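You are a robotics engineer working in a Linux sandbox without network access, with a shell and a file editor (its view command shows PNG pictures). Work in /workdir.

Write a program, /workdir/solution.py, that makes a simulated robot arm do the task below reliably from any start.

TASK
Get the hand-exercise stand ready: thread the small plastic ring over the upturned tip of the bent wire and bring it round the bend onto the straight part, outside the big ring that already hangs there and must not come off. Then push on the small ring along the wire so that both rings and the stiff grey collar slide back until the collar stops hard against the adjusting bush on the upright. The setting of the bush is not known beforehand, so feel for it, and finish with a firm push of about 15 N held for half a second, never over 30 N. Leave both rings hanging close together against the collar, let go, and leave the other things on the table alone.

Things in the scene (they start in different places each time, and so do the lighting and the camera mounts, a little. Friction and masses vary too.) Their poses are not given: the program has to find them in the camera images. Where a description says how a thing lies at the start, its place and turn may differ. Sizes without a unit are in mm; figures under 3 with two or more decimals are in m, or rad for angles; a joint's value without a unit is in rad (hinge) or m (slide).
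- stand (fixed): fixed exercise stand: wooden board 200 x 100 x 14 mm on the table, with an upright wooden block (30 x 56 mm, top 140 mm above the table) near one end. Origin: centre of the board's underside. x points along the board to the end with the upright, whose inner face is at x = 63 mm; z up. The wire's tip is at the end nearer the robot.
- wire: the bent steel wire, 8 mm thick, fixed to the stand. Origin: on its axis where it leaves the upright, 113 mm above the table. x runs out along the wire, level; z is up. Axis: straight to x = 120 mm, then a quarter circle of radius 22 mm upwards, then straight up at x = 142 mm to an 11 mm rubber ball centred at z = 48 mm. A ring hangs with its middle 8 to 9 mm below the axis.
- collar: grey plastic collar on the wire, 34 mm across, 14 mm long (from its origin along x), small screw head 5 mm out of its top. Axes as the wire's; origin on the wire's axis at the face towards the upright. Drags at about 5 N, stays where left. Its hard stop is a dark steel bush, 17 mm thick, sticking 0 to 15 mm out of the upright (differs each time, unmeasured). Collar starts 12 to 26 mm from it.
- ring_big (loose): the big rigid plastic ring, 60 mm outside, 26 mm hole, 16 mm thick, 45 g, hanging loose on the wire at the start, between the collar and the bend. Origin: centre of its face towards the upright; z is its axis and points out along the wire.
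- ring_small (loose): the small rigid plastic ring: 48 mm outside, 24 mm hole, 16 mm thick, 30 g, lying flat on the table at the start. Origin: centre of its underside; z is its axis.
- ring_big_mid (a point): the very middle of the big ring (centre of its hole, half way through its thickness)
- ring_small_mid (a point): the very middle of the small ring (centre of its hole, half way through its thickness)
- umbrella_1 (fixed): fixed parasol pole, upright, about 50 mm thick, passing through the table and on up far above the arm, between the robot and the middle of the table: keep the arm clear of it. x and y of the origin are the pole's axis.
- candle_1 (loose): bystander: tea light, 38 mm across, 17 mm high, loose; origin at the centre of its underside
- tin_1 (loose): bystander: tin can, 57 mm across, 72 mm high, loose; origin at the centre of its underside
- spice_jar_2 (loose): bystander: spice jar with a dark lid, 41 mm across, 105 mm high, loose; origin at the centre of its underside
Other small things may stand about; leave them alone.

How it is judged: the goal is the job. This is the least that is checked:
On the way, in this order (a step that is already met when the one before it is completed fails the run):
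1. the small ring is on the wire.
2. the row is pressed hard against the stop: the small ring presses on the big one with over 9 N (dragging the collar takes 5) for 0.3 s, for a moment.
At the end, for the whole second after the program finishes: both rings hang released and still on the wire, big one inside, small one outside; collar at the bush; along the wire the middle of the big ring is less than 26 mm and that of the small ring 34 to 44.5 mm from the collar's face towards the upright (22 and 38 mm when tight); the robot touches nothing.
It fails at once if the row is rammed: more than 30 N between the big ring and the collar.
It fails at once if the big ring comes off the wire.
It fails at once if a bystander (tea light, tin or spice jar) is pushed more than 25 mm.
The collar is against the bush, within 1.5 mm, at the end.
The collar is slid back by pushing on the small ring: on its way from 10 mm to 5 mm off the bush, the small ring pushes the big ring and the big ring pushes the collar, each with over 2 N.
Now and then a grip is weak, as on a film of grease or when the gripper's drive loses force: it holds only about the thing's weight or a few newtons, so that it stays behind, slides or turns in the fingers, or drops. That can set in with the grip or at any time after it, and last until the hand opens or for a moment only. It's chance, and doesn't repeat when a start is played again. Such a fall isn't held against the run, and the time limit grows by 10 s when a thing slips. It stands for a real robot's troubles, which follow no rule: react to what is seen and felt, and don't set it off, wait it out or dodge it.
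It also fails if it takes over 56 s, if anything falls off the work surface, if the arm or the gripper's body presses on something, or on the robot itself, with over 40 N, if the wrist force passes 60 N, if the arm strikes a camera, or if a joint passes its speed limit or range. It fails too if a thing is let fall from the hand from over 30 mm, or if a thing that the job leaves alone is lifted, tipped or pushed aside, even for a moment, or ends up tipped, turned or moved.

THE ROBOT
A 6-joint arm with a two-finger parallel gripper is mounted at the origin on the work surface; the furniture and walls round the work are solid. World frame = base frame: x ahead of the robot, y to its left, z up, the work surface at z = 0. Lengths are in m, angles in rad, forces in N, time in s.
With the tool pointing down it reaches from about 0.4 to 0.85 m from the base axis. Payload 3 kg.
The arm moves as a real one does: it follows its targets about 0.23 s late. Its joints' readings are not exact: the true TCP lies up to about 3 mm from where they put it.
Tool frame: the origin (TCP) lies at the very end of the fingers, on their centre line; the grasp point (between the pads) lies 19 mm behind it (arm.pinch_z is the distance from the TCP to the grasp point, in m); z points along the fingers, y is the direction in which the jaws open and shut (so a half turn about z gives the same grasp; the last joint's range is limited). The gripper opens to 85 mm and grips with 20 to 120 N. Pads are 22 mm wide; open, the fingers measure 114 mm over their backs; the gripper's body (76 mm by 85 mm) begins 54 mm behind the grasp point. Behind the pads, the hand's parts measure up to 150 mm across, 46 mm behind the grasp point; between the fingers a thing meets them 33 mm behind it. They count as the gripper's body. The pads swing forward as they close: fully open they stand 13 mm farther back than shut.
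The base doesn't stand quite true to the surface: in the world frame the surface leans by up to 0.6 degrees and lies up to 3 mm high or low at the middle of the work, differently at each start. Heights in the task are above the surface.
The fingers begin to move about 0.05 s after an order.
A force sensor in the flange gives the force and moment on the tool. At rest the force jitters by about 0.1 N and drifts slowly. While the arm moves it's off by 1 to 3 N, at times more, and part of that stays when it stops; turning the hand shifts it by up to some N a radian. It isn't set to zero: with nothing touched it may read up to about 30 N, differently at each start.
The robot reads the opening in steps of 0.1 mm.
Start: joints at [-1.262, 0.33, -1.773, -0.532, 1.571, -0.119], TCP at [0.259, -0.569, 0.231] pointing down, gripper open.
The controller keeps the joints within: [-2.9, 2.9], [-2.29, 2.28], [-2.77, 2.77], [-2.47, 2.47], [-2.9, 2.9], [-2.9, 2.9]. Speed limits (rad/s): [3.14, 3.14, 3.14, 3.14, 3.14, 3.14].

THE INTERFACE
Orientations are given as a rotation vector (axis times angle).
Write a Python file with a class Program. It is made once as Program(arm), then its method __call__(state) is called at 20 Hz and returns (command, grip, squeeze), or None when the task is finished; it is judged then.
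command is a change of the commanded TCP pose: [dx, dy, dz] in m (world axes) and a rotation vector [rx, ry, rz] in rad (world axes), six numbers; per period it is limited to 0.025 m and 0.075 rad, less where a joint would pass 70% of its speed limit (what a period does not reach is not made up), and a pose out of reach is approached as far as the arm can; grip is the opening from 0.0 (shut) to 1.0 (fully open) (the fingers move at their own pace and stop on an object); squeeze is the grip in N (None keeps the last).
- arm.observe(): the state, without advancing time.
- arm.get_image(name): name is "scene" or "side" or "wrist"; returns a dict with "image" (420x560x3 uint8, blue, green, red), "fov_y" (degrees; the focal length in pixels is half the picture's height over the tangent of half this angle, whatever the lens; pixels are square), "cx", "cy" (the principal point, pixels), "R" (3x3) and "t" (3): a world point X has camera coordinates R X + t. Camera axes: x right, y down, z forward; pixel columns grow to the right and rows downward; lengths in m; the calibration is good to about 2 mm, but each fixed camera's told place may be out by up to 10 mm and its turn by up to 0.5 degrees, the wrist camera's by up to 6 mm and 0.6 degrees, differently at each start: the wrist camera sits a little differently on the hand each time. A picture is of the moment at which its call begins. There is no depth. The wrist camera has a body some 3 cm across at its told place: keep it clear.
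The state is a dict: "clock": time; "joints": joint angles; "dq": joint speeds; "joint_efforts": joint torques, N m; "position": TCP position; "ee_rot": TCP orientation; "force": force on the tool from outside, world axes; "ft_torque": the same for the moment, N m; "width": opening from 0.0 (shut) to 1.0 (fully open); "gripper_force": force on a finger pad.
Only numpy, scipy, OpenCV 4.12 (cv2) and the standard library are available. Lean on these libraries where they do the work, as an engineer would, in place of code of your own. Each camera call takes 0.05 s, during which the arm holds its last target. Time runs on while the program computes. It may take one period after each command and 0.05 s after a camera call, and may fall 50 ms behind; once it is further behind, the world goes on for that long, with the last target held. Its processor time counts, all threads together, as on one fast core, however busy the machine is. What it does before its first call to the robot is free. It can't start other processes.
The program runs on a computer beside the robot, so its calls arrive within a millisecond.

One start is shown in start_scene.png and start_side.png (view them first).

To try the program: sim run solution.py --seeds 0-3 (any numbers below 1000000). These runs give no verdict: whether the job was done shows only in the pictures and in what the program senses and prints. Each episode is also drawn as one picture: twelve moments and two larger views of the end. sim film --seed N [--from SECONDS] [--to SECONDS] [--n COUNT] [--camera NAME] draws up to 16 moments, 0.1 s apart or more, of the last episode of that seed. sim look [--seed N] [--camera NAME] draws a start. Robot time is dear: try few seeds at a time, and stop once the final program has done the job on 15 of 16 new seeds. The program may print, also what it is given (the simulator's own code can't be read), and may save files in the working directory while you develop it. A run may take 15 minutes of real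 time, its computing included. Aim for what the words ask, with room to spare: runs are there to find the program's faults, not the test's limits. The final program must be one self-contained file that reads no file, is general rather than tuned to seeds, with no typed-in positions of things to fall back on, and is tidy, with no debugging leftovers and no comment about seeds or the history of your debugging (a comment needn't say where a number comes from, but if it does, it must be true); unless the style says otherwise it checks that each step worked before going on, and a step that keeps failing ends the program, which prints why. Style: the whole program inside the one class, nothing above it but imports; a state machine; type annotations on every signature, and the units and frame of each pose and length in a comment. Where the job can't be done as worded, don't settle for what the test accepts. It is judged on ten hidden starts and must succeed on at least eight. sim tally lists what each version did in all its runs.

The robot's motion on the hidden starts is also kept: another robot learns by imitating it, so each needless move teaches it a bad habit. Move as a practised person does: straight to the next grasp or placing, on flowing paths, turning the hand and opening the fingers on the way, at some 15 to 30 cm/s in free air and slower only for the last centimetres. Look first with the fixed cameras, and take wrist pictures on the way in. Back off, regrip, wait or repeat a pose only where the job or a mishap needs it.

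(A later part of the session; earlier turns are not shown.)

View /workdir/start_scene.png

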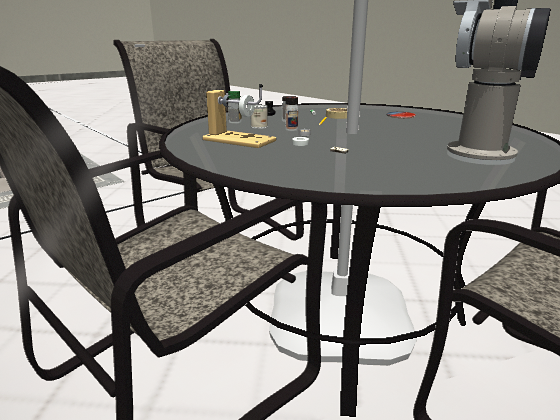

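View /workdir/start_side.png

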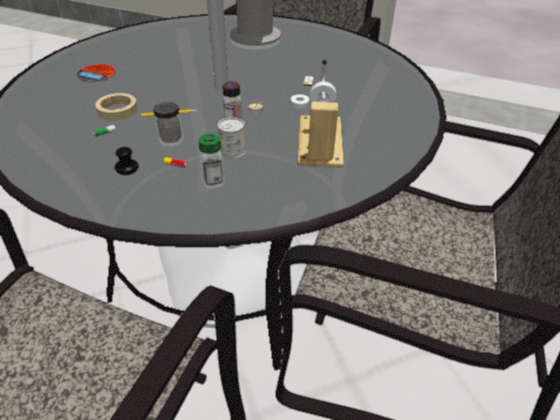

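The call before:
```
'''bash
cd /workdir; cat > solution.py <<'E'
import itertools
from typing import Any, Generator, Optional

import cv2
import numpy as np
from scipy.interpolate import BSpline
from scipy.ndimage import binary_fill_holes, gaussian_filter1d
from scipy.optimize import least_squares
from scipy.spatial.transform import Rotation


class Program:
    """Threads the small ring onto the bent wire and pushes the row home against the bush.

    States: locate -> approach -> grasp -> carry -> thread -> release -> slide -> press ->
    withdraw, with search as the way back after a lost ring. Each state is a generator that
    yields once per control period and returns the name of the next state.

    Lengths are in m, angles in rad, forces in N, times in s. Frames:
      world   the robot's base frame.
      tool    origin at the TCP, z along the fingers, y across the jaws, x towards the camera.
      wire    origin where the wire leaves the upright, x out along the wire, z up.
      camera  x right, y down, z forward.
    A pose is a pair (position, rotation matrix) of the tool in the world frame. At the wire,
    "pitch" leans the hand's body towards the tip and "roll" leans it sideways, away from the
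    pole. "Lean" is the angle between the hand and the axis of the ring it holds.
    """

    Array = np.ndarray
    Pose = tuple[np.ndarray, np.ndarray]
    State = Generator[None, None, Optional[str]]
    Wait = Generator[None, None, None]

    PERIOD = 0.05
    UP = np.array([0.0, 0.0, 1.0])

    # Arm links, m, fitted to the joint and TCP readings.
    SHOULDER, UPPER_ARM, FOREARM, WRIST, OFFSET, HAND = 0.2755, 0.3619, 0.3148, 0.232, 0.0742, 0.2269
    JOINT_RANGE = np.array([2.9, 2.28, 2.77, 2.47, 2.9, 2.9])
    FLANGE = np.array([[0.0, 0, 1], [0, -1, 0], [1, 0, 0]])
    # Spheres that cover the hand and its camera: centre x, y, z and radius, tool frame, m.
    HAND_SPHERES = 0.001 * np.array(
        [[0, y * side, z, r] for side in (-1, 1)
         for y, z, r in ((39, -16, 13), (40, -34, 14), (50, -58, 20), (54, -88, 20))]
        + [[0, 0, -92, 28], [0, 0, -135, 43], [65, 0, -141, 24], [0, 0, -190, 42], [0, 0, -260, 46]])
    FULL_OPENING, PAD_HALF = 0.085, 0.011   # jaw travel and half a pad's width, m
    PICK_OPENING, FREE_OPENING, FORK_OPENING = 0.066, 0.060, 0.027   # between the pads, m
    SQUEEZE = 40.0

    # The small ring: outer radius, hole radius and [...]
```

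```text
[28][17][18]s_0_3 approach [0.37  0.075] [ 0.5732  0.4052  0.1119 -2.8098] [0.4222 0.2572 0.008 ] T 4.1 gap 0.039 [1.3372 2.5358 1.1518]
[26][8][17]s_1_6 approach [0.38  0.075] [ 0.6335  0.3082  0.1105 -2.7277] [0.4045 0.3582 0.008 ] T 4.1 gap 0.050 [1.2993 2.4747 1.1623]
[25][7][17]s_2_1 approach [0.38  0.085] [ 0.5415  0.471   0.1127 -2.5187] [0.4715 0.218  0.008 ] T 4.1 gap 0.024 [1.2917 2.4948 1.1594]
[26][8][17]s_3_3 approach [0.41 0.05] [ 0.6047  0.4423  0.1118 -2.296 ] [0.2887 0.3213 0.008 ] T 3.8 gap 0.074 [1.198  2.6174 1.1183]
[41][8][18]s_4_4 approach [0.385 0.09 ] [ 0.613   0.4254  0.1134 -2.5669] [0.321  0.2924 0.008 ] T 4.0 gap 0.064 [1.2696 2.6118 1.1217]
[26][8][18]s_5_6 approach [0.39 0.08] [ 0.6407  0.3658  0.1129 -2.6764] [0.3757 0.3348 0.008 ] T 4.0 gap 0.058 [1.2574 2.5016 1.1586]
[26][8][17]s_6_8 approach [0.39  0.075] [ 0.582   0.4485  0.113  -2.7912] [0.428  0.2135 0.008 ] T 4.0 gap 0.042 [1.2618 2.5465 1.149 ]
[25][9][17]s_7_8 approach [0.375 0.075] [ 0.4916  0.5061  0.1123 -2.7125] [0.3826 0.2081 0.008 ] T 4.0 gap 0.057 [1.3204 2.6466 1.0974]
[23][7][16]s_8_4 approach [0.345 0.105] [ 0.6365  0.2842  0.1128 -2.7093] [0.4705 0.3312 0.008 ] T 4.4 gap 0.004 [1.3968 2.4309 1.1619]
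[25][10][18]s_9_7 approach [0.415 0.085] [ 0.5617  0.2812  0.1116 -2.7697] [0.3537 0.3822 0.008 ] T 3.9 gap 0.075 [1.1526 2.562  1.1442]
[31][15][22]s_10_ approach [0.35 0.11] [ 0.5936  0.4426  0.1118 -2.3903] [0.3916 0.2466 0.008 ] T 4.2 gap 0.011 [1.3763 2.5649 1.1432]
[28][10][19]s_11_ approach [0.385 0.08 ] [ 0.5666  0.4476  0.1146 -2.3825] [0.4606 0.1376 0.008 ] T 4.0 gap 0.027 [1.2775 2.5655 1.143 ]
[30][8][20]s_12_ approach [0.375 0.08 ] [ 0.632   0.3177  0.1134 -2.6785] [0.367  0.3557 0.008 ] T 4.1 gap 0.053 [1.3148 2.5178 1.1557]
[29][9][17]s_13_ approach [0.39  0.075] [ 0.5278  0.4772  0.112  -2.3552] [0.5058 0.3082 0.008 ] T 4.2 gap 0.041 [1.2599 2.459  1.1574]
[27][9][18]s_14_ approach [0.38  0.075] [ 0.6019  0.4181  0.1135 -2.7313] [0.3819 0.3511 0.008 ] T 4.1 gap 0.061 [1.2994 2.4772 1.162 ]
[26][8][18]s_15_ approach [0.365 0.075] [ 0.559   0.346   0.1105 -2.5983] [0.3   0.288 0.008] T 4.0 gap 0.066 [1.3582 2.7003 1.0381]
[27][7][23]s_16_ approach [0.39  0.085] [ 0.5317  0.3181  0.1142 -2.5971] [0.3597 0.4011 0.008 ] T 4.0 gap 0.072 [1.2536 2.5345 1.1521]
[28][10][19]s_17_ approach [0.37  0.075] [ 0.5592  0.4479  0.1126 -2.7975] [0.4322 0.2849 0.008 ] T 4.1 gap 0.045 [1.3367 2.4819 1.1609]
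[26][9][17]s_18_ approach [0.385 0.075] [ 0.5887  0.2992  0.1113 -2.6152] [0.4077 0.3432 0.008 ] T 4.0 gap 0.052 [1.2807 2.5093 1.1572]
[28][10][19]s_19_ approach [0.365 0.11 ] [ 0.5303  0.5034  0.1118 -2.8215] [0.3973 0.3254 0.008 ] T 4.2 gap 0.048 [1.3228 2.4762 1.1617]
[ 0.5747  0.4058  0.1122 -2.7996] [0.4237 0.2548 0.008 ] [0.395 0.045]
[1][1][5][11]True (array([ 0.4467,  0.2459, -0.0071]), 7.178200721740723) [ 0.002   0.0033 -0.0011 -0.001  -0.0012 -0.0037] [ 0.5879  0.4106  0.1099 -2.8159] [0.4434 0.2449 0.0043] {'stand': (21, 0.22), 'ring': (4, 0.71), 'hand': (18, 0.23)}
[0][9][3][11]True (array([ 0.4452,  0.2437, -0.0029]), 7.674642562866211) [ 0.0024  0.0033 -0.001  -0.0011 -0.0041 -0.0041] [ 0.5884  0.4091  0.11   -2.8166] [0.4441 0.2438 0.0039] {'stand': (43, 0.17), 'ring': (8, 0.61), 'hand': (38, 0.19)}
[0][2][6][11]True (array([ 0.4433,  0.2408, -0.0004]), 7.426527976989746) [ 0.003   0.0034 -0.001  -0.0001 -0.0081 -0.0033] [ 0.5874  0.4077  0.1121 -2.8109] [0.4436 0.2424 0.0061] {'stand': (63, 0.18), 'ring': (12, 0.74), 'ball': (2, 0.19), 'hand': (58, 0.19)}
[1][3][11]True (array([0.4429, 0.2423, 0.0027]), 4.13936710357666) [ 0.0027  0.0036 -0.001   0.0013 -0.0062 -0.004 ] [ 0.5873  0.408   0.1106 -2.8123] [0.4431 0.2427 0.0046] {'stand': (78, 0.3), 'ring': (16, 0.71), 'ball': (2, 0.71), 'hand': (58, 0.19)}
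[2][4][9]True (array([0.4442, 0.2404, 0.0013]), 7.059415340423584) [ 0.0026  0.0033 -0.0009 -0.0007 -0.006  -0.0052] [ 0.5877  0.4079  0.1124 -2.8104] [0.4436 0.2428 0.0059] {'stand': (103, 0.27), 'ring': (20, 0.79), 'ball': (4, 0.86), 'hand': (58, 0.21)}
[2][5][11]True (array([0.4443, 0.2399, 0.0015]), 5.208930015563965) [ 0.0026  0.0032 -0.0008 -0.0017 -0.0062 -0.0062] [ 0.5881  0.4077  0.1126 -2.8108] [0.4439 0.2427 0.0065] {'stand': (129, 0.25), 'ring': (24, 0.79), 'ball': (6, 0.71), 'hand': (58, 0.25)}
[22][0.397 0.039] [0.387 0.065]
[26][6]{'lean': 20, 'roll': 0, 'entry': 0, 'bend_pitch': 36, 'push_pitch': 16, 'end_roll': 0, 'heading': -51} (np.float64(2.5775564790206014), np.float64(0.014953498005867004))
[ 0.6365  0.2842  0.1128 -2.709 ] [0.4705 0.3312 0.008 ] [0.345 0.105]
[1][1][7][11]True (array([ 0.4756,  0.3332, -0.0044]), 7.206398963928223) [-0.0035  0.0025  0.0034 -0.001  -0.0018 -0.0028] [ 0.6432  0.2765  0.1111 -2.7291] [0.4723 0.3308 0.0055] {'stand': (20, 0.76), 'ring': (4, 0.59), 'hand': (18, 0.22)}
[0][1][4][11]True (array([ 0.4757,  0.3314, -0.002 ]), 7.918155670166016) [-0.0031  0.002   0.0037 -0.0051 -0.0048 -0.0027] [ 0.6458  0.2757  0.111  -2.7312] [0.4747 0.3309 0.0049] {'stand': (45, 0.46), 'ring': (8, 0.52), 'ball': (2, 0.21), 'hand': (38, 0.3)}
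[0][1][3][10]True (array([ 0.4731,  0.3291, -0.    ]), 7.955955982208252) [-0.003   0.002   0.0038 -0.0053 -0.0052 -0.002 ] [ 0.6453  0.2757  0.1129 -2.7339] [0.4739 0.3304 0.0073] {'stand': (71, 0.44), 'ring': (12, 0.71), 'ball': (4, 0.41), 'hand': (56, 0.25)}
[1][3][9]True (array([ 0.4736,  0.3333, -0.0036]), 6.121788501739502) [-0.0034  0.0019  0.0037 -0.0057 -0.0031 -0.0033] [ 0.6448  0.2762  0.113  -2.7328] [0.4738 0.3309 0.0072] {'stand': (96, 0.4), 'ring': (16, 0.84), 'ball': (6, 0.19), 'hand': (56, 0.26)}
[1][3][9]True (array([ 0.4729,  0.3325, -0.0008]), 4.453667640686035) [-0.0033  0.0018  0.0038 -0.0063 -0.0032 -0.0032] [ 0.645   0.2763  0.1129 -2.7316] [0.4739 0.3309 0.0069] {'stand': (122, 0.35), 'ring': (20, 0.86), 'ball': (8, 0.38), 'hand': (56, 0.26)}
[20][0.373 0.123] [0.383 0.073]
[23][9]{'lean': -20, 'roll': 13, 'entry': 0, 'bend_pitch': 22, 'push_pitch': 16, 'end_roll': 34, 'heading': -45} (np.float64(159.19990791247324), np.float64(0.016107823314818213))
[ 0.5666  0.4477  0.1146 -2.3803] [0.4606 0.1377 0.008 ] [0.385 0.08 ]
[1][1][5][11]True (array([ 0.4521,  0.1475, -0.0028]), 7.105553150177002) [-0.002   0.0015 -0.0011 -0.0011  0.0008  0.0041] [ 0.562   0.4499  0.1128 -2.3575] [0.4492 0.1484 0.0071] {'stand': (17, 0.08), 'ring': (4, 0.63), 'hand': (19, 0.21)}
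[12][0.381 0.074] [0.381 0.074]
[14][7]{'lean': 40, 'roll': 0, 'entry': 0, 'bend_pitch': 22, 'push_pitch': 16, 'end_roll': 0, 'heading': 118} (np.float64(18.360107538210176), np.float64(-0.0009999998956918728))
```

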